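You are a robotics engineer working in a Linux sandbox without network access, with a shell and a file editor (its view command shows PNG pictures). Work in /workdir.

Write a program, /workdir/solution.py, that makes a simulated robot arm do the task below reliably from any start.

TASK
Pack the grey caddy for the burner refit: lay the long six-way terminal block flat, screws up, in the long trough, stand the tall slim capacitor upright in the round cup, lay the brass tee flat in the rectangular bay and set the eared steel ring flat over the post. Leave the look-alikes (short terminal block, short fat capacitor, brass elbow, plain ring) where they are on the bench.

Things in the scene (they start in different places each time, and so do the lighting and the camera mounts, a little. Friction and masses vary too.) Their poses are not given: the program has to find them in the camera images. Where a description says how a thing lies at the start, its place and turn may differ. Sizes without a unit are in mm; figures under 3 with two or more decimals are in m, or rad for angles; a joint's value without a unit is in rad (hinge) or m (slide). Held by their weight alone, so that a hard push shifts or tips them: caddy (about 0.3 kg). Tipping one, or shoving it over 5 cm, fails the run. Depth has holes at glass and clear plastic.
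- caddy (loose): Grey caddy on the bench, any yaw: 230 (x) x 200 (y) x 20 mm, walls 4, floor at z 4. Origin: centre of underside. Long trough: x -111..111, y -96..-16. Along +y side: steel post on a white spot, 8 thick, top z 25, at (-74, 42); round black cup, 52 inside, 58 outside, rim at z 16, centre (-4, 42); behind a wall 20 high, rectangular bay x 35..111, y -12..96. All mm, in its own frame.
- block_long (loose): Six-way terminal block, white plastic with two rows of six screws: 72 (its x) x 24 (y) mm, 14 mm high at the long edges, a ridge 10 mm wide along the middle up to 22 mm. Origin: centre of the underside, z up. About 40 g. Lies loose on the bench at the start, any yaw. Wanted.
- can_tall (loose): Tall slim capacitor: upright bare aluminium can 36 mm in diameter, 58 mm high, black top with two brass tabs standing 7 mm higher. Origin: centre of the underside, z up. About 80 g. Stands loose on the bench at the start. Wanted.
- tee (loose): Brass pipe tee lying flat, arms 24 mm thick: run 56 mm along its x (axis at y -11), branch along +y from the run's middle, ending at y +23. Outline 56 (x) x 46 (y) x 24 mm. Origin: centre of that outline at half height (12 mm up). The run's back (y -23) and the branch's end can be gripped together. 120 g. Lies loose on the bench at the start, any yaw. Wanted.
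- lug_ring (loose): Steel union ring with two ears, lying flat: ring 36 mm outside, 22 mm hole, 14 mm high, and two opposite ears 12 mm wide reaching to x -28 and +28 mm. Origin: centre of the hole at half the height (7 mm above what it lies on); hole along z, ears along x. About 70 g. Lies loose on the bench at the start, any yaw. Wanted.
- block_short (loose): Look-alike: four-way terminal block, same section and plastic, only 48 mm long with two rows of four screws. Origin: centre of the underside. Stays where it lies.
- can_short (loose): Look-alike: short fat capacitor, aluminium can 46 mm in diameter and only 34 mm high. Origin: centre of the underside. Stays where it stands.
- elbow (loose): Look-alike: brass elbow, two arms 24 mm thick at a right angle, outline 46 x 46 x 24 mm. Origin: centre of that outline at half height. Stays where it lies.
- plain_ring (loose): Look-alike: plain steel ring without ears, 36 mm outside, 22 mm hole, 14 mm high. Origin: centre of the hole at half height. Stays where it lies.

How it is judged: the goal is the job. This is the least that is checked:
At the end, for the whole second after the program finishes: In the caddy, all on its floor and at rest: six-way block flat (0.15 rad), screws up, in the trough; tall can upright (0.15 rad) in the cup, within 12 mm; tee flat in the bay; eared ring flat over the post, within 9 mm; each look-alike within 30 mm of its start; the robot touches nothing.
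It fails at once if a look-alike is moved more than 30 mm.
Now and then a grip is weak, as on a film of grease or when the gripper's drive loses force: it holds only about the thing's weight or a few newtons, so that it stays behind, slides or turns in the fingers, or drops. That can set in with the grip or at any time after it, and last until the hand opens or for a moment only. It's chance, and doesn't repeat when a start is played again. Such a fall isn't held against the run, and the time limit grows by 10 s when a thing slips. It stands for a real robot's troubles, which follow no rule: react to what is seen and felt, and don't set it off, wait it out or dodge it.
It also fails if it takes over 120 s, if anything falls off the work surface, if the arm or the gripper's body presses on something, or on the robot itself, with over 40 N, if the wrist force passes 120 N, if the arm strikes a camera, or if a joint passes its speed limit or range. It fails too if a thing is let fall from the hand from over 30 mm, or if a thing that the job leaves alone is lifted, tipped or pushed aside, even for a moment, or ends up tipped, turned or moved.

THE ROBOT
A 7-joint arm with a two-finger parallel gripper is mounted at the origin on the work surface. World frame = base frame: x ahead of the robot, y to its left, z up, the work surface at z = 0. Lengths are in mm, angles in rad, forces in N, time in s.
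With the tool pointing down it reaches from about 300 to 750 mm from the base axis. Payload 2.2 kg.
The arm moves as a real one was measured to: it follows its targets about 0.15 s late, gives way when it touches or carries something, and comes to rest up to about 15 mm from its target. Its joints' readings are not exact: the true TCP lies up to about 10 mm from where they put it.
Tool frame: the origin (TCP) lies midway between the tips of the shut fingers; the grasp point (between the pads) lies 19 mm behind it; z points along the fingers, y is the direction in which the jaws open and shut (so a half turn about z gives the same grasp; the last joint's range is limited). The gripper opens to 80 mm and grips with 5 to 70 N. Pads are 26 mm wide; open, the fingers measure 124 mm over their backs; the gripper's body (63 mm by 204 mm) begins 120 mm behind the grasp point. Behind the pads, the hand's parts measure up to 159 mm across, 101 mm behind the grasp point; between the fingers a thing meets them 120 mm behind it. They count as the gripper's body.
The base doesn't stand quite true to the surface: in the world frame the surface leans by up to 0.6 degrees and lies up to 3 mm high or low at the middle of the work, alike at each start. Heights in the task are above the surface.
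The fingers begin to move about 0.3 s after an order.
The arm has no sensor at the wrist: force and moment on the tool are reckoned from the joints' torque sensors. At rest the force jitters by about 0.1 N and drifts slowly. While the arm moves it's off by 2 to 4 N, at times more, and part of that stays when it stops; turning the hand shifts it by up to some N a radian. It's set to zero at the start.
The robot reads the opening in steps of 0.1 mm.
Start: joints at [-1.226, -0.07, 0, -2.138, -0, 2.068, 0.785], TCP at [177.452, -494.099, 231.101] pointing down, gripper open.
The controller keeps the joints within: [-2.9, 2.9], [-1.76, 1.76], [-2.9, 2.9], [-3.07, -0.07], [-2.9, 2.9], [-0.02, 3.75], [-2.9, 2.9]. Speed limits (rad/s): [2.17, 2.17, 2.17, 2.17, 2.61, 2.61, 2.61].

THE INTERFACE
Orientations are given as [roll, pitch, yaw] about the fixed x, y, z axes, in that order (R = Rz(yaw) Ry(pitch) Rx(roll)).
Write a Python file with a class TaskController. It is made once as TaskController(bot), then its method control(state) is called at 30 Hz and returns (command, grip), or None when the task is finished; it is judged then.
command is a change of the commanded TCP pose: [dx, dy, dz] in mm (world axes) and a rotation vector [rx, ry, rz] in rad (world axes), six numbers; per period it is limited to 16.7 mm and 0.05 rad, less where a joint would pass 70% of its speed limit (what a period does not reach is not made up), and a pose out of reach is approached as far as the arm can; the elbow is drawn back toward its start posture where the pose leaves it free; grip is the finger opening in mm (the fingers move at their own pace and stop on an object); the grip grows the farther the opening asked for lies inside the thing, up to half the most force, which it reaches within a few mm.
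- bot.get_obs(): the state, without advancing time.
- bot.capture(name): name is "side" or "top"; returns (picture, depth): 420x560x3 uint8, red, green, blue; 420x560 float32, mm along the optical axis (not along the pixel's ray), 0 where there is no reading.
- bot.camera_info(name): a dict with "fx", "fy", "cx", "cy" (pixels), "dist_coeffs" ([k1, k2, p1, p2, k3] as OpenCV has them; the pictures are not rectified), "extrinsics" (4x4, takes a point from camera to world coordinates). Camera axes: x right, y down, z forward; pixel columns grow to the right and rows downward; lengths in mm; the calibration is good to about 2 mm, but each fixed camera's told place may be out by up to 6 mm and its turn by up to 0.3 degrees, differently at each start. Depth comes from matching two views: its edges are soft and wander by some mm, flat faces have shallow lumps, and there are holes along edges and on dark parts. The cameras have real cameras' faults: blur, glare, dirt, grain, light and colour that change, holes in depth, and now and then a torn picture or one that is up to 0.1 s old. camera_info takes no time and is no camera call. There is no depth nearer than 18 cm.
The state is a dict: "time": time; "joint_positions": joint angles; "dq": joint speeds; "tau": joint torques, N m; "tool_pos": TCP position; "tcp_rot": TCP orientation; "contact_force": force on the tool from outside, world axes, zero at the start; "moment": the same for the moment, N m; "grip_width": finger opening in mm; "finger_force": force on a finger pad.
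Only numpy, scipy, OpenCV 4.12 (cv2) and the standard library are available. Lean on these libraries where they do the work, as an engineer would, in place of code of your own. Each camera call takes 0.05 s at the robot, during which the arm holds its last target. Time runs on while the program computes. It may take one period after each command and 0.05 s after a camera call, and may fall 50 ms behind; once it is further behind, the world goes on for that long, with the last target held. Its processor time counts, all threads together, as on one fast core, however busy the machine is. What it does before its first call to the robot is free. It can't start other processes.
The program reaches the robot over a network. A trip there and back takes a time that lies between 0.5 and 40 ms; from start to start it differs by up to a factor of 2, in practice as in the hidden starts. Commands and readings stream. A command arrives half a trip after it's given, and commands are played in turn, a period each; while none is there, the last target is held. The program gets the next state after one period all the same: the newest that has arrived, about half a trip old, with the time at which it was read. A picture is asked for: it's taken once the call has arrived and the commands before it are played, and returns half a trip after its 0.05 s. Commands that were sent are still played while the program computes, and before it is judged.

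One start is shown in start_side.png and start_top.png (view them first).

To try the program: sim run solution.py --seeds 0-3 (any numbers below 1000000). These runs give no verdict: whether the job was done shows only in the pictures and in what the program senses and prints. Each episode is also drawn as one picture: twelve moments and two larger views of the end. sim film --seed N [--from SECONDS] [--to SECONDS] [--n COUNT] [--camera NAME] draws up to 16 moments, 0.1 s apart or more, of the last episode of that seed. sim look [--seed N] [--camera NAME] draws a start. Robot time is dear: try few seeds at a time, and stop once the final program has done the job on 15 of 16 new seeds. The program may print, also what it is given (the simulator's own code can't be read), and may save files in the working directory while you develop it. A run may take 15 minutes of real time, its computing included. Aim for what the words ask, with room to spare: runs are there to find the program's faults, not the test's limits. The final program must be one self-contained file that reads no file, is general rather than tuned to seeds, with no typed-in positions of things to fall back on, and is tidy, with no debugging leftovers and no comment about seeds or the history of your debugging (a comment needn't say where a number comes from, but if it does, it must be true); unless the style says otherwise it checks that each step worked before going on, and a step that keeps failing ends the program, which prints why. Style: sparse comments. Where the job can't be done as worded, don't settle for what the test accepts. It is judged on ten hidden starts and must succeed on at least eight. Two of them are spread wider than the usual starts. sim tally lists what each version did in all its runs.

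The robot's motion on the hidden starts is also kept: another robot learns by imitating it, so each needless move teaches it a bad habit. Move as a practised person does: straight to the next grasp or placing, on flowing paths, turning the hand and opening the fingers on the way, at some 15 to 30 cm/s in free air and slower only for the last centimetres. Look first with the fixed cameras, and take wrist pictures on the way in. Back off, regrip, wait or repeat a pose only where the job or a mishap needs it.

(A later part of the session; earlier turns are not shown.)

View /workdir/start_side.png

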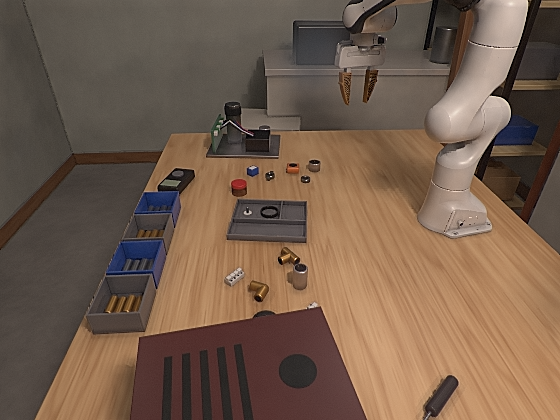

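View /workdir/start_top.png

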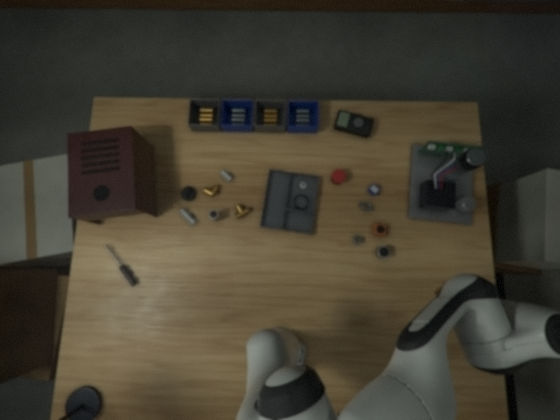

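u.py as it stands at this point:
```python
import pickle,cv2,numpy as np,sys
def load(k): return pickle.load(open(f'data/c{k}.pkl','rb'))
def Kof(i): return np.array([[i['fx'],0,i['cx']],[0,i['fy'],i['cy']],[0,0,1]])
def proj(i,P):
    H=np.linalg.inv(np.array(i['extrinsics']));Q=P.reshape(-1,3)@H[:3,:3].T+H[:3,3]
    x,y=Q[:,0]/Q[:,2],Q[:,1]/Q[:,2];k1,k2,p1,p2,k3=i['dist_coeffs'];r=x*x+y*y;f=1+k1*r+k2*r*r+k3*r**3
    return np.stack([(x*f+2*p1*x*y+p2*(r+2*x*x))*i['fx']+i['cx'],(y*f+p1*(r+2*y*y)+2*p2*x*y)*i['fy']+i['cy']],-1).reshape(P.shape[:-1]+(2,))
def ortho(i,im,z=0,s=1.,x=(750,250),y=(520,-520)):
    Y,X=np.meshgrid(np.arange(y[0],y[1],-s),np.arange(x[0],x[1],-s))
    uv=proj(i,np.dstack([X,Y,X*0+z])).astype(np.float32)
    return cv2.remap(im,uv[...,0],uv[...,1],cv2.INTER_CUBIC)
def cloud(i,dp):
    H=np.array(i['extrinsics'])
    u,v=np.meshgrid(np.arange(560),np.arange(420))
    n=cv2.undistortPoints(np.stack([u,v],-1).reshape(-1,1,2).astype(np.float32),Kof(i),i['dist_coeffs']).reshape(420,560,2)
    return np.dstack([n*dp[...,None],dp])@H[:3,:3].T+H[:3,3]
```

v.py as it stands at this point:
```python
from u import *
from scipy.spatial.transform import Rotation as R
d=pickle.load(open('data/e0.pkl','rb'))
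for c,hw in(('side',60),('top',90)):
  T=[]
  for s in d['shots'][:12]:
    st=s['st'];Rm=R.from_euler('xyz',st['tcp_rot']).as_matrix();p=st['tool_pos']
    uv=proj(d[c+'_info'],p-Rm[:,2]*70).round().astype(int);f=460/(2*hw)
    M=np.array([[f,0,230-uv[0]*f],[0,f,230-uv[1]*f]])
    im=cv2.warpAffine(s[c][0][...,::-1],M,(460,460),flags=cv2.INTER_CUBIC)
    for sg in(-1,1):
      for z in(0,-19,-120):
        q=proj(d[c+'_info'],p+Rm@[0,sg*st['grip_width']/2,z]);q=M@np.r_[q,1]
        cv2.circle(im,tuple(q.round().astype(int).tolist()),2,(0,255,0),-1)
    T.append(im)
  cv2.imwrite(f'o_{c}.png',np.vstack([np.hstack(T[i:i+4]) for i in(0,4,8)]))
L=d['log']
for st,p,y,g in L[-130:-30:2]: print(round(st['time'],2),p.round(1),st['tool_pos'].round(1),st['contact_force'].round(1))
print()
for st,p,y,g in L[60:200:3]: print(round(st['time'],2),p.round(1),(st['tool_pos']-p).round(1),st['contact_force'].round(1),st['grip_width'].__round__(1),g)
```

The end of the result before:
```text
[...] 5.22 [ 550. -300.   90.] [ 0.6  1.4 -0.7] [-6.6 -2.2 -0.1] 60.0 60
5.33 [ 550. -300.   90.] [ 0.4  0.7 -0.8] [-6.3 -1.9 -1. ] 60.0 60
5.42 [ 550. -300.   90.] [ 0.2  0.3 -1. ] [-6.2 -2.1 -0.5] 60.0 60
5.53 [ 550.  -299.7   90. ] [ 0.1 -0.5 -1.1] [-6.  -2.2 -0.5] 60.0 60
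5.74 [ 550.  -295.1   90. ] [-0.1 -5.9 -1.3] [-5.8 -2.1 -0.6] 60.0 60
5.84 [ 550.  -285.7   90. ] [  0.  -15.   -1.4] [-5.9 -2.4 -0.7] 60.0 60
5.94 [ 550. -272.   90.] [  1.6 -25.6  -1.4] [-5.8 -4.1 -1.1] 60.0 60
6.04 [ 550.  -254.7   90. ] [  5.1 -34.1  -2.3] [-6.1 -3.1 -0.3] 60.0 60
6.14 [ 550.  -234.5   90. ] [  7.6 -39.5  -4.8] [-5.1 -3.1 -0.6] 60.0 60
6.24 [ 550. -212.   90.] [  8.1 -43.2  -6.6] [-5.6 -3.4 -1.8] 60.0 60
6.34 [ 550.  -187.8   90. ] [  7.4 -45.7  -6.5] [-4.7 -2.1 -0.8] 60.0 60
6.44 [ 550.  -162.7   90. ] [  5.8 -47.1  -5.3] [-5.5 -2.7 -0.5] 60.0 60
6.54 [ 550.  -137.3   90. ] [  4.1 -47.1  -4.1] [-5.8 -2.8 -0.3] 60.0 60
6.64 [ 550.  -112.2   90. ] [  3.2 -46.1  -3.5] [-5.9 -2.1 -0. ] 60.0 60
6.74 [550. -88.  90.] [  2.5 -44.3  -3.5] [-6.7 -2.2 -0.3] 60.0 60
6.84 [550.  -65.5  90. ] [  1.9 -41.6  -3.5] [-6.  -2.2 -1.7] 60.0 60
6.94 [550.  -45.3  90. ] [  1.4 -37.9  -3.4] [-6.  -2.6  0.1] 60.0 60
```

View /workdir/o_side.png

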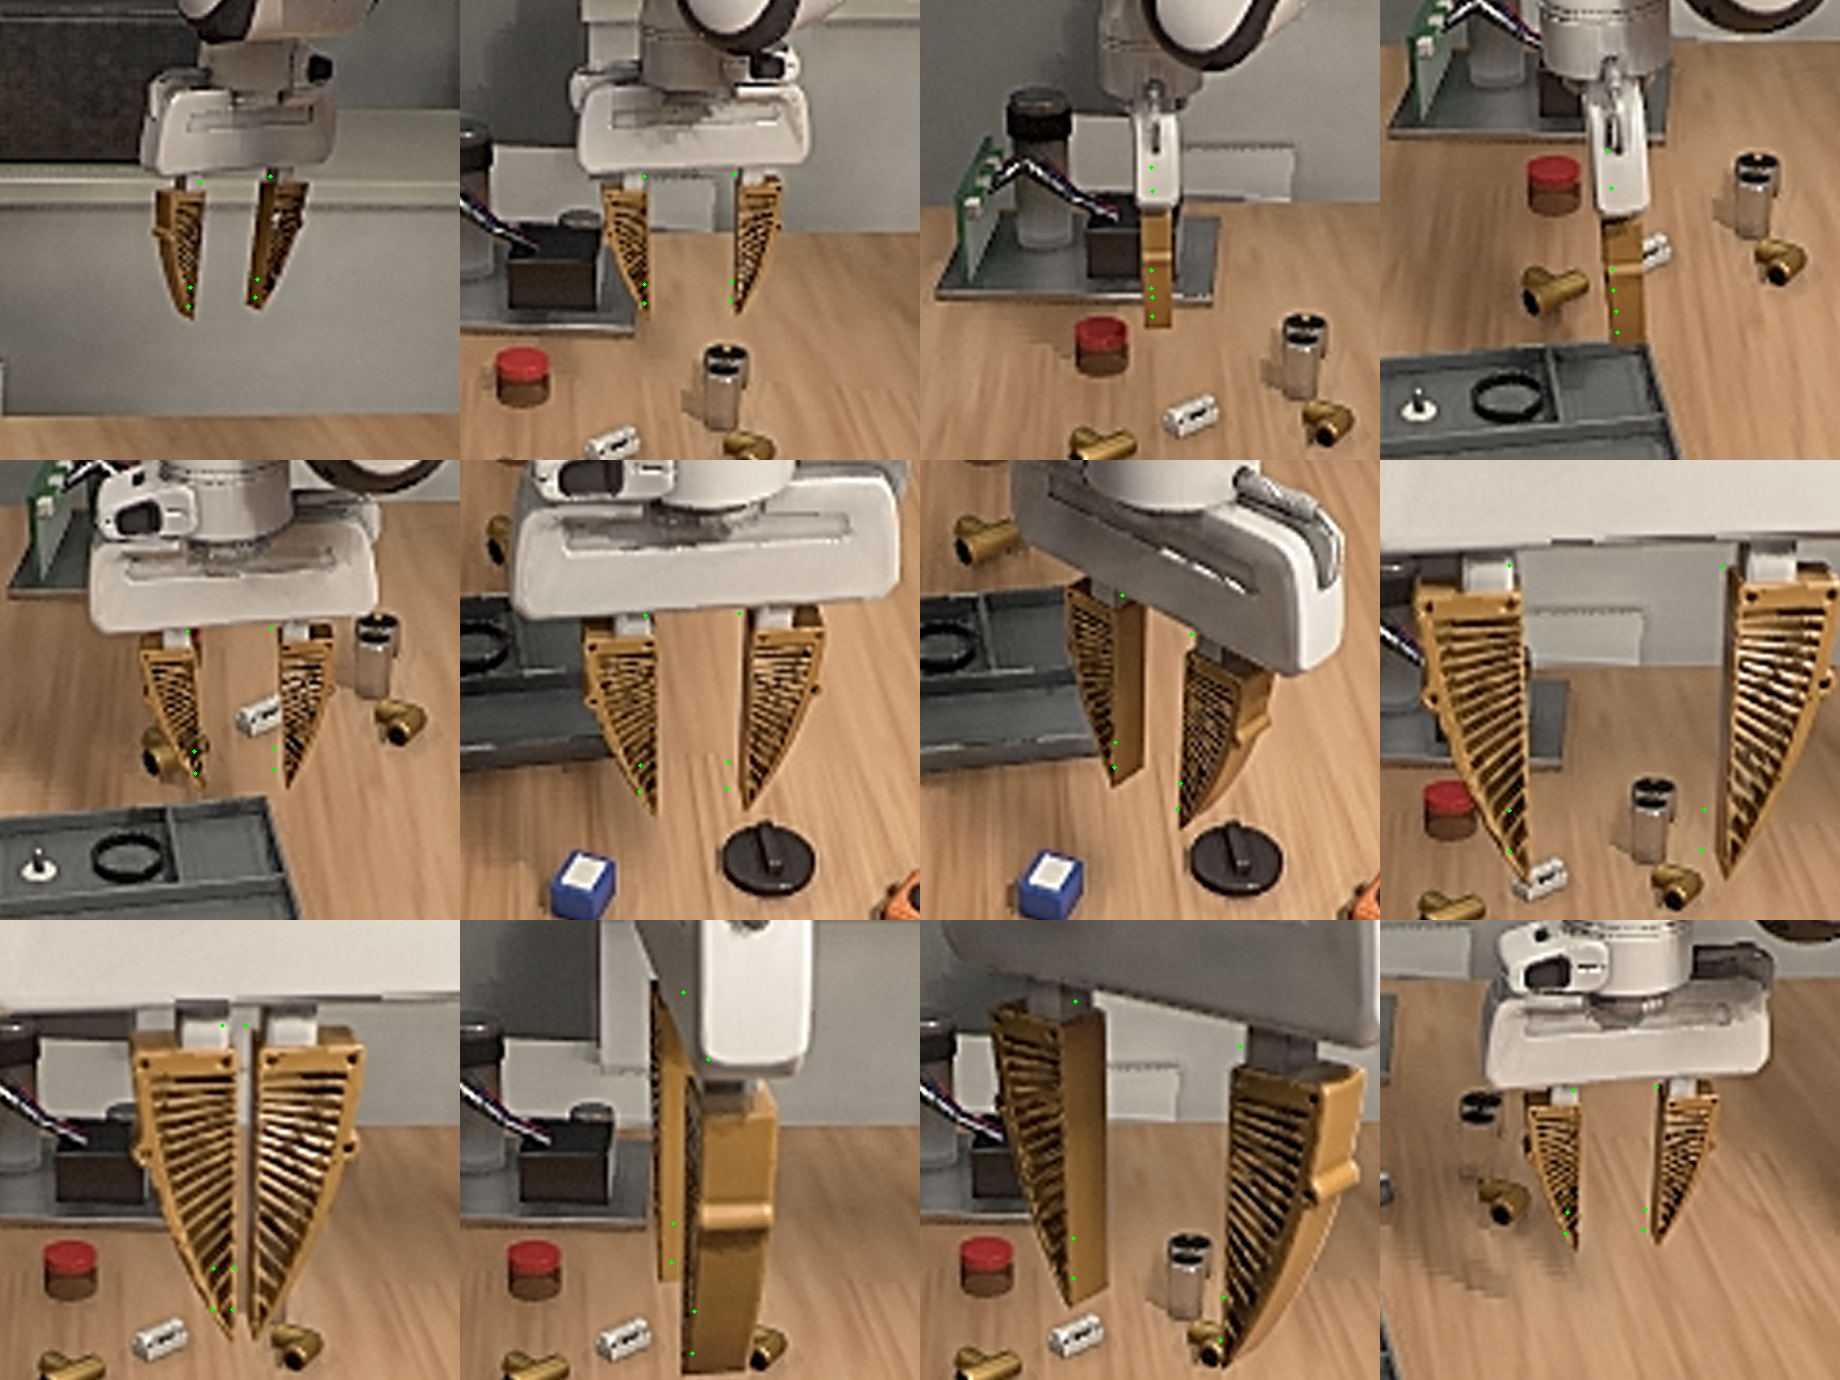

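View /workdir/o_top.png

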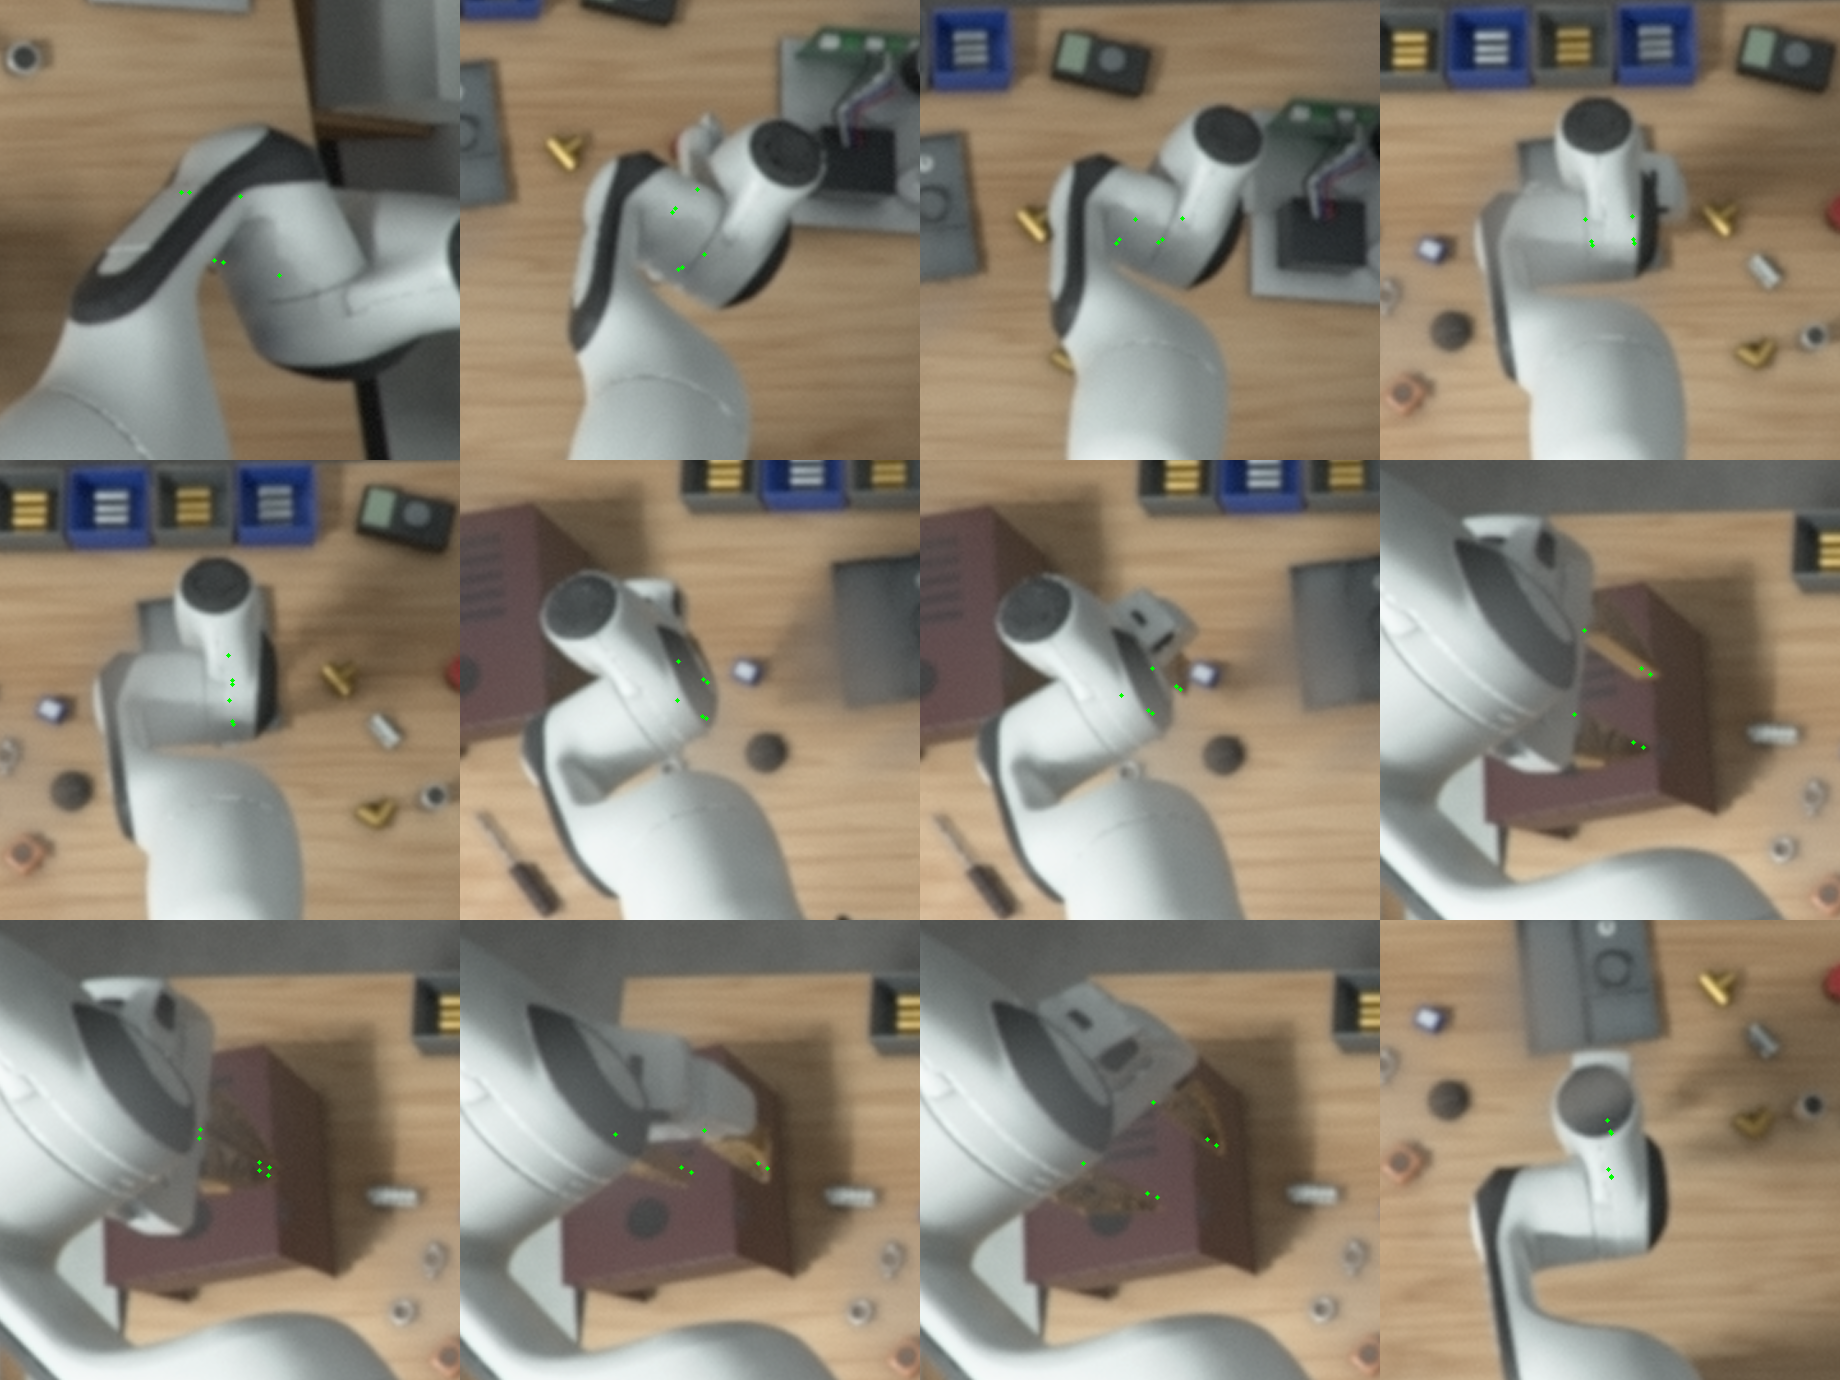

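```bash
cd /workdir; cat > v.py <<'E'
from u import *
from scipy import ndimage as ni
rows=[]
for k in (0,1,4,8,10,11):
    d=load(k);i=d['top_info']
    im=np.mean([a[0] for a in d['top']],0).astype(np.float32)
    dp=np.stack([a[1] for a in d['top']]);m=(dp>0);a=dp.sum(0)/np.maximum(m.sum(0),1)
    L=np.log(im+4)
    F=np.dstack([L.mean(2),L[...,2]-(L[...,0]+L[...,1])/2,L[...,0]-L[...,1],cloud(i,a)[...,2]]).astype(np.float32)
    F[a==0,3]=0
    O=ortho(i,F,10,4.,x=(760,280),y=(500,-500))
    B=ni.median_filter(O,(25,25,1))
    D=cv2.resize(O-B,None,fx=2,fy=2,interpolation=cv2.INTER_CUBIC)
    rows.append(np.hstack([np.clip(128+D[...,c]*s,0,255).astype(np.uint8) for c,s in enumerate((200,300,600,4))]))
cv2.imwrite('o.png',np.vstack(rows))
E
python3 v.py
```

View /workdir/o.png

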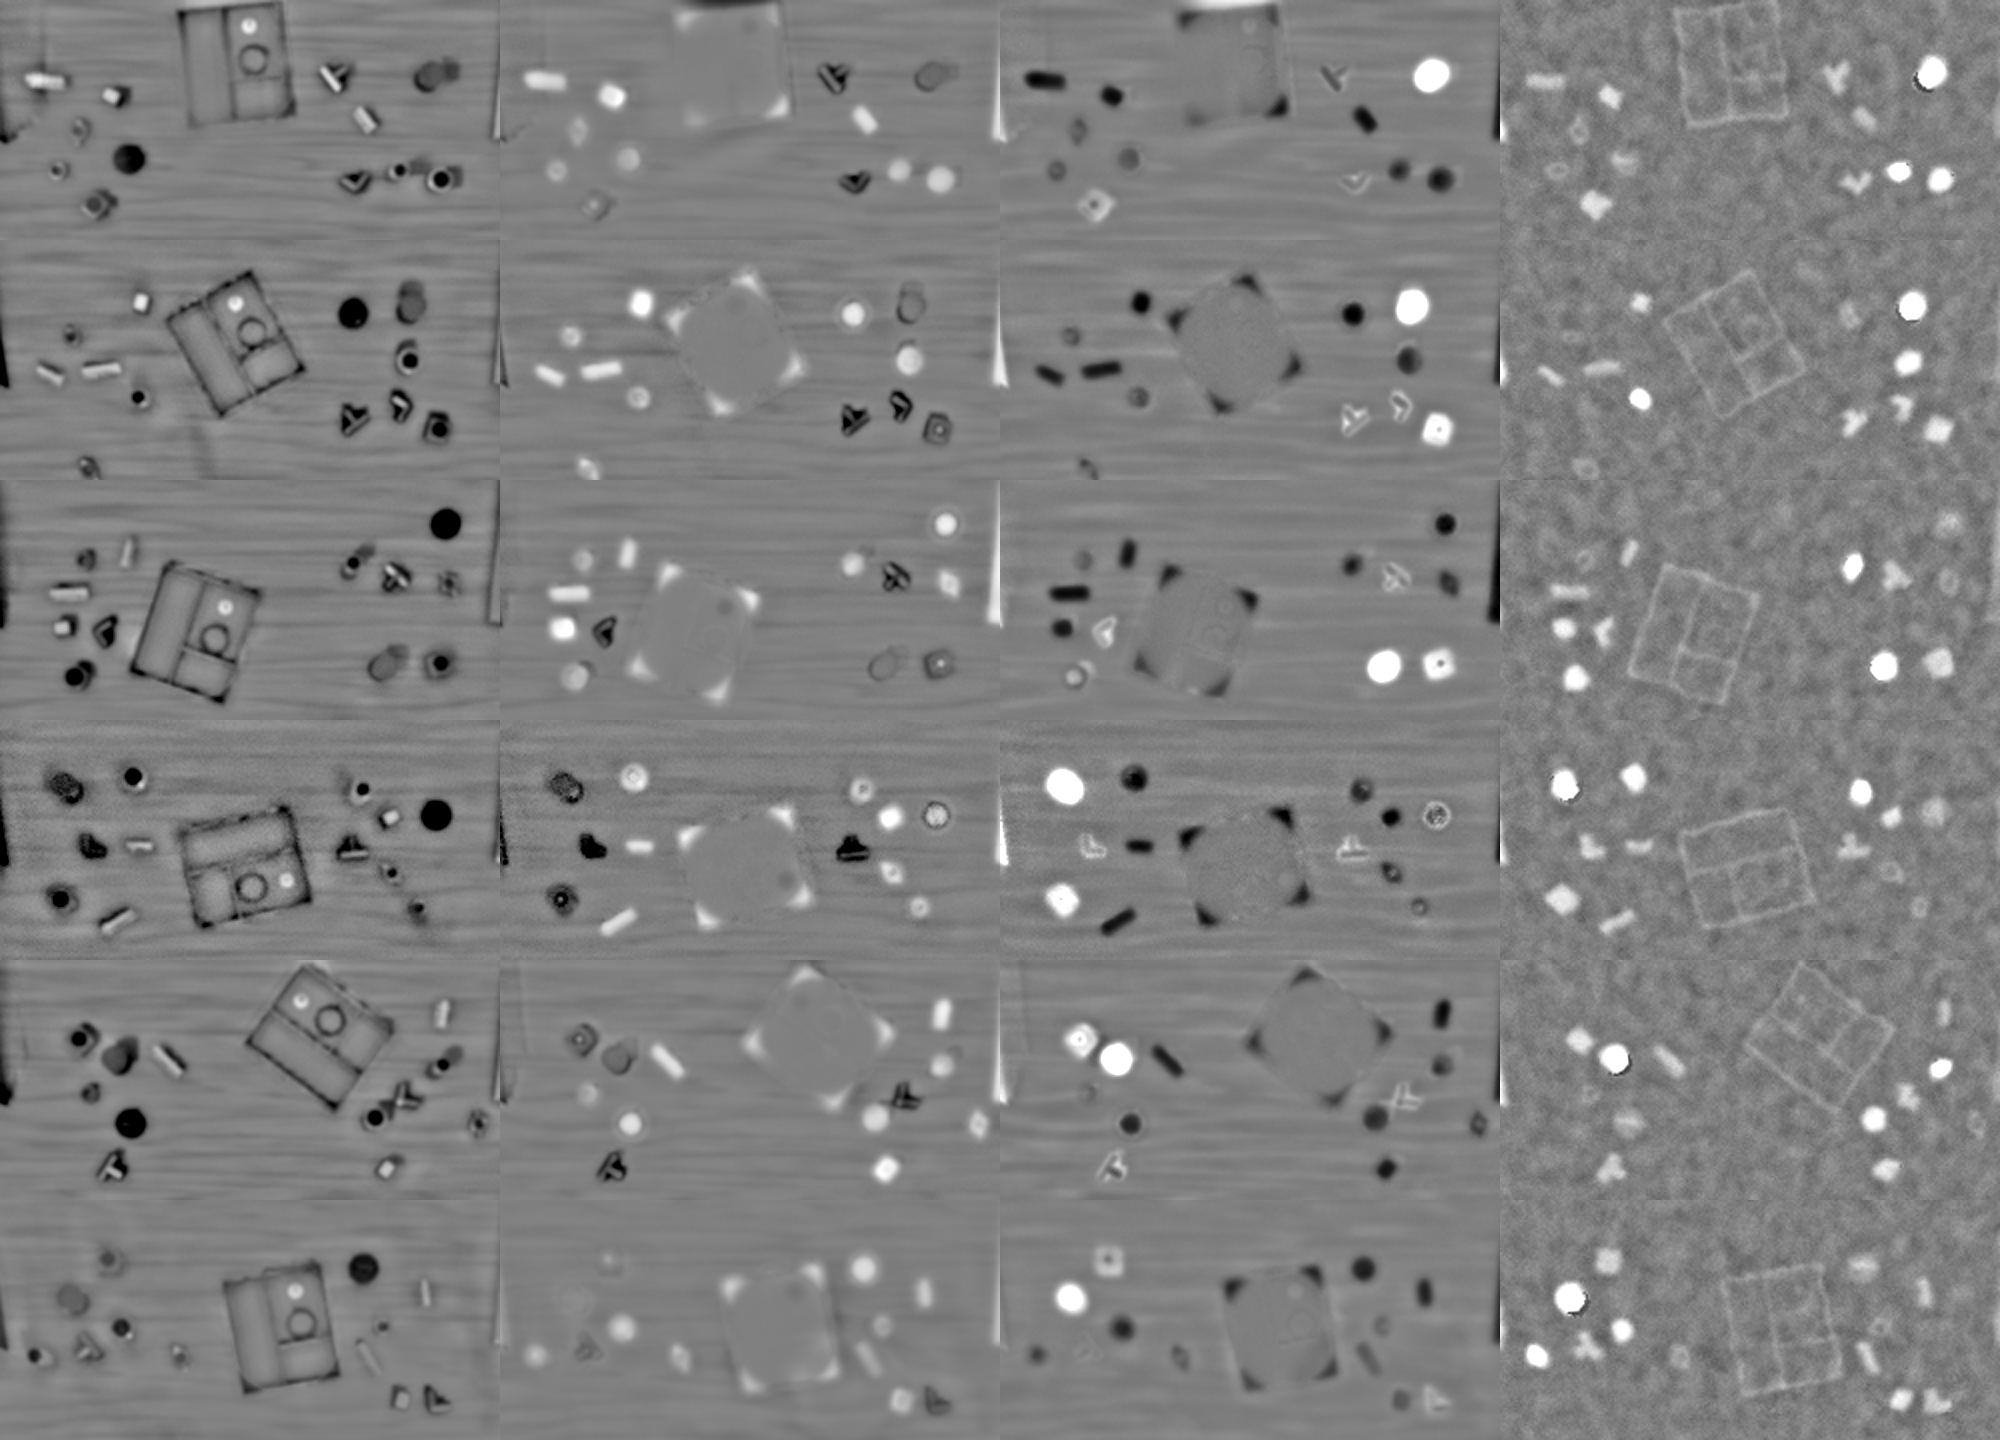

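```bash
cd /workdir; cat > v.py <<'E'
from u import *
from scipy import ndimage as ni
pts={0:[(625,130),(660,318),(160,228),(122,298)],1:[(660,315),(745,290),(178,405),(147,163)],4:[(735,165),(205,265),(832,177),(172,133)],5:[(742,380),(812,200),(250,133),(138,346)],8:[(658,225),(183,218),(728,267),(776,328)],10:[(222,365),(755,240),(885,286),(182,230)],11:[(175,260),(812,355),(343,276),(712,220)]}
rows=[]
for k,ps in pts.items():
    d=load(k);i=d['top_info']
    im=np.mean([a[0] for a in d['top']],0).astype(np.float32)
    dp=np.stack([a[1] for a in d['top']]);m=(dp>0);a=dp.sum(0)/np.maximum(m.sum(0),1)
    Z=cloud(i,a)[...,2].astype(np.float32);Z[a==0]=5
    r=[]
    for u,v in ps:
        y=520-1.1*u;x=750-1.1*v
        O=ortho(i,np.dstack([im,Z]),10,1.,x=(x+50,x-49.5),y=(y+50,y-49.5))
        B=np.median(O.reshape(-1,4),0);N=O[...,:3]/B[:3];L=np.log(N+.02)
        ch=[128+300*(L[...,2]-L[...,:2].mean(2)),128+400*(N[...,2]-N[...,:2].mean(2)),128+5*(O[...,3]-B[3])]
        r+=[np.clip(N[...,::-1]*130,0,255)]+[np.dstack([np.clip(c,0,255)]*3) for c in ch]
    rows.append(np.hstack(r))
cv2.imwrite('o.png',cv2.resize(np.vstack(rows).astype(np.uint8),None,fx=1.25,fy=1.25))
E
python3 v.py
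```

View /workdir/o.png

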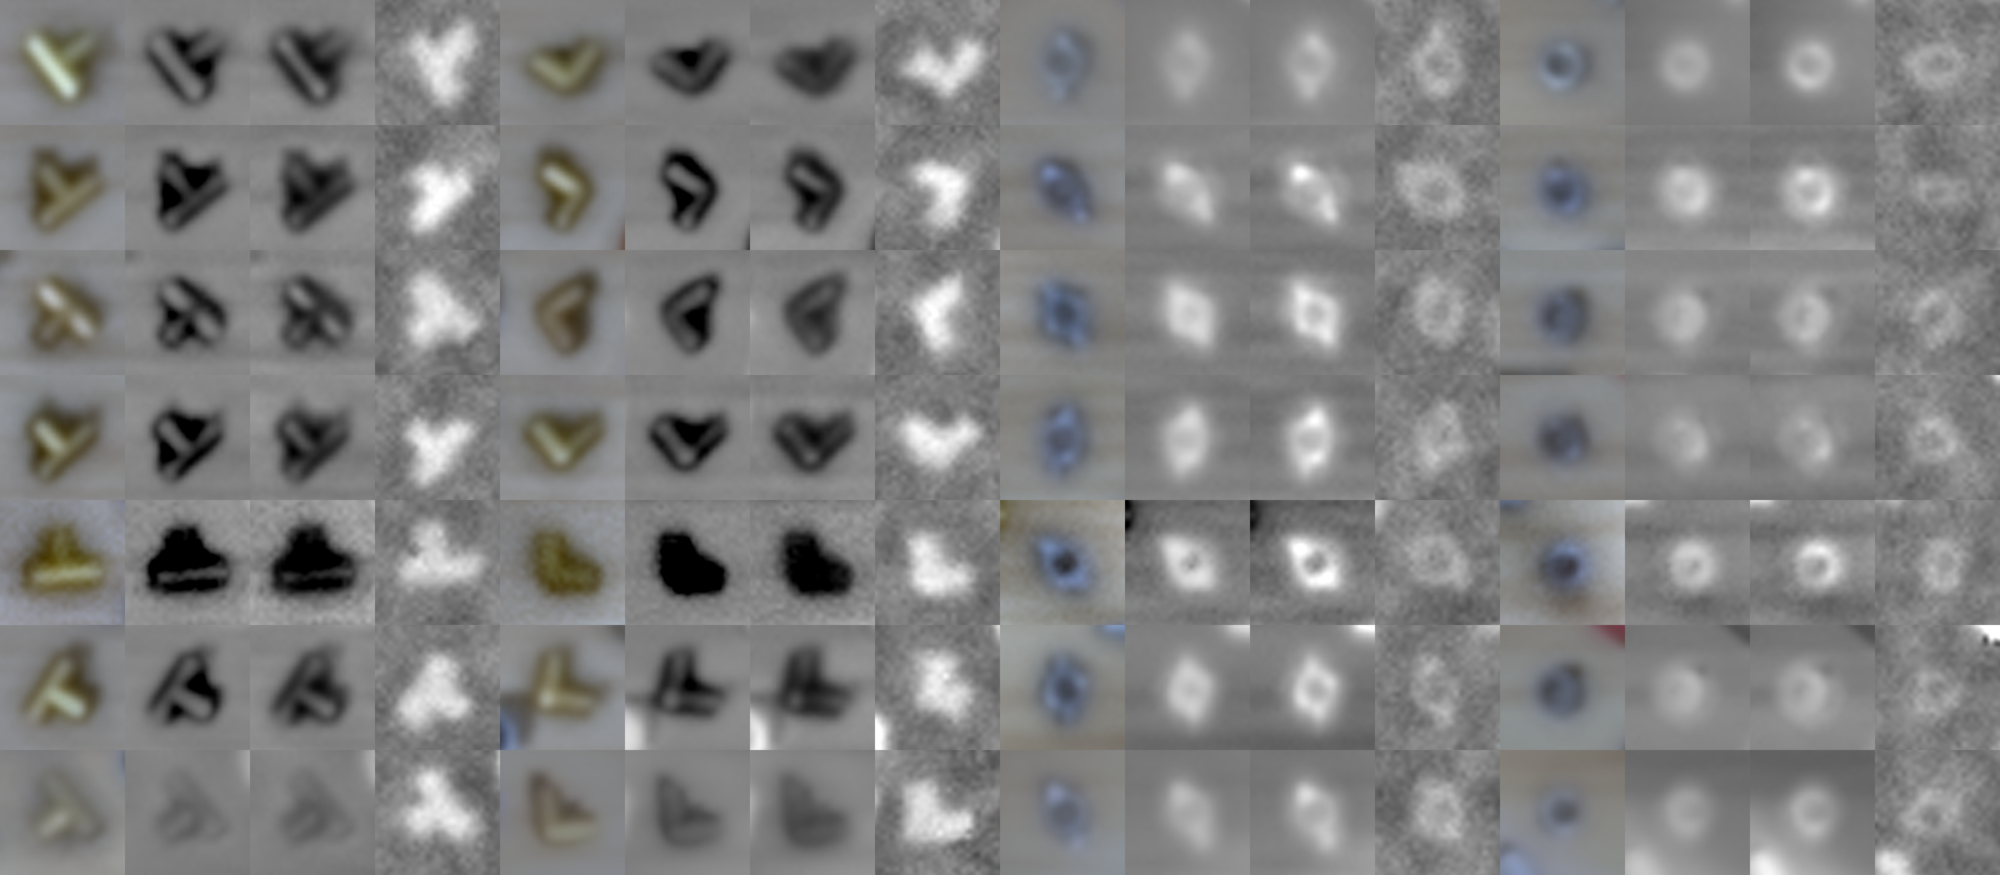

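```bash
cd /workdir; cat > cap.py <<'E'
import numpy as np, pickle, os, time
class TaskController:
    def __init__(s,bot):
        s.bot=bot; s.n=0
    def control(s,st):
        b=s.bot
        d={'st':st}
        for c,n in(('side',3),('top',6)):
            d[c]=[b.capture(c) for _ in range(n)]
            d[c+'_info']=b.camera_info(c)
        k=0
        while True:
            try: f=open(f'data/c{k}.pkl','xb');break
            except FileExistsError:k+=1
        pickle.dump(d,f)
        print(k)
        return None
E
sim run cap.py --seeds 12-35 | grep -v -e peaks -e printed | paste -s
cat > v.py <<'E'
from u import *
from scipy import ndimage as ni
from scipy.spatial.transform import Rotation as R
res=[]
for k in range(36):
    d=load(k);O={};M={};hh={}
    for c in('top','side'):
        i=d[c+'_info']
        dp=np.stack([a[1] for a in d[c]]);m=(dp>0);a=dp.sum(0)/np.maximum(m.sum(0),1)
        P=cloud(i,a);ok=(m.all(0))&(P[...,0]>150)&(P[...,0]<760)&(abs(P[...,1])<480)&(P[...,2]<60)
        Q=P[ok];A=np.c_[(Q[:,0]-500),Q[:,1],np.ones(len(Q))];w=np.ones(len(Q),bool)
        for _ in range(6):
            s=np.linalg.lstsq(A[w],Q[w,2],rcond=None)[0];r=Q[:,2]-A@s;w=abs(r)<2*r[w].std()
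        H=np.array(i['extrinsics']);C=H[:3,3].copy()
        hd=C[2]-(s[0]*(C[0]-500)+s[1]*C[1]+s[2]); ht=C[2]-(.0085*(C[0]-500)+.0057*C[1]+2)
        H[:3,:3]=R.from_rotvec([-s[1],s[0],0]).as_matrix()@H[:3,:3]
        H[:3,3]=R.from_rotvec([-.0057,.0085,0]).apply(C-[500,0,2])+[500,0,0]
        i['extrinsics']=H;hh[c]=hd/ht-1
        Z=cloud(i,a*ht/hd)[...,2].astype(np.float32);Z[a==0]=0
        im=np.mean([a[0] for a in d[c]],0).astype(np.float32)
        L=np.log(im.mean(2)+4)
        kw=dict(x=(800,150),y=(480,-480),s=2.)
        O[c]=ortho(i,L,0,**kw);M[c]=ni.binary_dilation(ni.gaussian_filter(ortho(i,Z,0,**kw),2)>4.5,iterations=8)
    m=(~(M['top']|M['side'])).astype(np.float32)
    def hp(a,s0):
        g=lambda x,s:cv2.GaussianBlur(x,(0,0),s)
        return (g(a*m,s0)/(g(m,s0)+1e-3)-g(a*m,8)/(g(m,8)+1e-3))*m
    A,B=hp(O['top'],1.),hp(O['side'],2.)
    W=np.eye(2,3,dtype=np.float32)
    cc,W=cv2.findTransformECC(A,B,W,cv2.MOTION_AFFINE,(3,60,1e-5),m.astype(np.uint8),1)
    c=np.array([240,150]);t=(W@np.r_[c,1]-c)*2
    res.append([cc,*t,*((W[:,:2]-np.eye(2)).ravel()*1000),hh['top']*1000,hh['side']*1000])
    if k==1: cv2.imwrite('o.png',cv2.resize(np.clip(128+np.hstack([A,B])*1500,0,255).astype(np.uint8),None,fx=2,fy=2))
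np.set_printoptions(suppress=True,precision=2,linewidth=150);res=np.array(res);print(res,res.mean(0),res.std(0))
E
python3 v.py
```

View /workdir/o.png

```text
seed 12: ran (1.77 s)	    12	seed 13: ran (1.77 s)	    13	seed 14: ran (1.79 s)	    14	seed 15: ran (1.79 s)	    15	seed 16: ran (1.78 s)	    16	seed 17: ran (1.77 s)	    17	seed 18: ran (1.77 s)	    18	seed 19: ran (1.78 s)	    19	seed 20: ran (1.77 s)	    20	seed 21: ran (1.77 s)	    21	seed 22: ran (1.77 s)	    22	seed 23: ran (1.77 s)	    23	seed 24: ran (1.78 s)	    25	seed 25: ran (1.77 s)	    27	seed 26: ran (1.77 s)	    26	seed 27: ran (1.77 s)	    24	seed 28: ran (1.79 s)	    30	seed 29: ran (1.78 s)	    29	seed 30: ran (1.79 s)	    28	seed 31: ran (1.77 s)	    31	seed 32: ran (1.77 s)	    32	seed 33: ran (1.77 s)	    33	seed 34: ran (1.78 s)	    34	seed 35: ran (1.78 s)	    35	24 run
[[  0.9   -0.4    3.14  -2.69  -2.48  -3.11  -5.01  -8.54   6.49]
 [  0.72  -3.37  -6.58  -7.72  -2.25  -7.66  -2.81  -1.84   6.36]
 [  0.93  -0.97  -1.68  -2.88  -1.36  -2.61  -4.62  -0.37  -1.58]
 [  0.88  -2.51   1.73  -6.79   4.68   2.09  -0.25  -4.02  -2.6 ]
 [  0.89  -1.26  -4.41  -4.68  -1.25   2.63  -4.83   4.24   1.39]
 [  0.87  -1.13   1.26  -3.74   1.08   4.86  -0.08   1.99  -5.46]
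 [  0.9   -0.18  -1.76  -5.86   6.61  -4.79   2.09   0.85   1.12]
 [  0.89  -0.8   -7.1    4.46  -0.24  -0.88  -2.11  -2.4    5.33]
 [  0.73  -0.09   3.85  -1.59   1.26  -2.16  -3.32  -0.15   5.12]
 [  0.86  -1.38  -0.09  -2.84   0.1   -6.05  -7.31   0.51   7.43]
 [  0.82  -4.85  -2.74  -2.38  -1.7   -3.47  -0.05  -5.58  -3.87]
 [  0.79   2.82  -7.34 -12.67  -9.2    0.39   6.24  -4.68  -4.48]
 [  0.74  -2.47  -6.73  -2.99  -4.41 -10.31   4.17   2.09  -2.86]
 [  0.91   1.92   0.99  -2.37   5.48  -1.76   1.82  -0.2   -5.64]
 [  0.78   0.08  -3.71 -12.22   4.77   0.39  -5.46  -6.52   0.54]
 [  0.73 -11.3    5.83  -0.78 -14.59   1.38  -5.    -1.47   4.53]
 [  0.76   4.52  -6.69  11.48  17.75  -5.52   2.6   -2.19  -7.01]
 [  0.83   3.04  -3.11   0.87   3.67  -1.21   4.26   0.12  -5.61]
 [  0.85  -2.42  -0.91   5.78   0.75  -0.41   3.26   3.66  -1.51]
 [  0.83   1.82  -0.93   0.83   0.49   0.61   4.61  -1.65  -3.58]
 [  0.86  -1.39  -1.8   -5.59  -3.61  -1.67  -6.37 -11.17   1.8 ]
 [  0.72  -7.98   3.71   2.45  18.88   2.39  -3.45  -2.41   7.56]
 [  0.86  -0.68  -1.65   6.42  12.23  -3.58   0.31  -0.58  -3.43]
 [  0.85  -0.75  -3.13  -4.07   0.63  -8.95  -3.51  -1.57  -1.31]
 [  0.85  -2.06   5.41  -7.02  16.31   2.7   -2.6   -7.34   3.23]
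 [  0.88   3.31  -3.08  -0.59   9.07   0.09   1.31   0.44   2.93]
 [  0.85  -1.26  -6.65  -4.04  -1.72  -6.39  -0.04   2.11   5.31]
 [  0.85   0.11   1.62  -7.42   3.7    5.77   9.55   4.05  -5.13]
 [  0.71  -2.05 -10.47   0.84   6.27   0.86   6.87  -1.45  -4.01]
 [  0.89  -1.26   0.55  -5.22  -3.94   3.96  -0.8    5.06   0.68]
 [  0.86  -0.48  -0.52  -1.97  -0.29   4.37  -1.72  -0.99   0.63]
 [  0.77  -0.1    4.87   3.56   2.79  -2.96   2.59  -7.9   -5.26]
 [  0.81   1.67   0.04  -1.62   3.46  -0.4   -0.24  -3.95  -4.31]
 [  0.89  -1.83   1.65  -6.79  -2.19  -0.54 -10.01  -5.67   2.79]
 [  0.86  -0.91  -0.4    3.76   3.97   5.47   4.89  -1.     2.86]
 [  0.79  -3.97   0.33  -5.6  -13.86   1.78 -10.38   3.02  10.75]] [ 0.83 -1.07 -1.29 -2.27  1.69 -0.96 -0.71 -1.54  0.25] [0.06 2.9  3.92 4.97 7.18 3.94 4.59 3.79 4.61]
```

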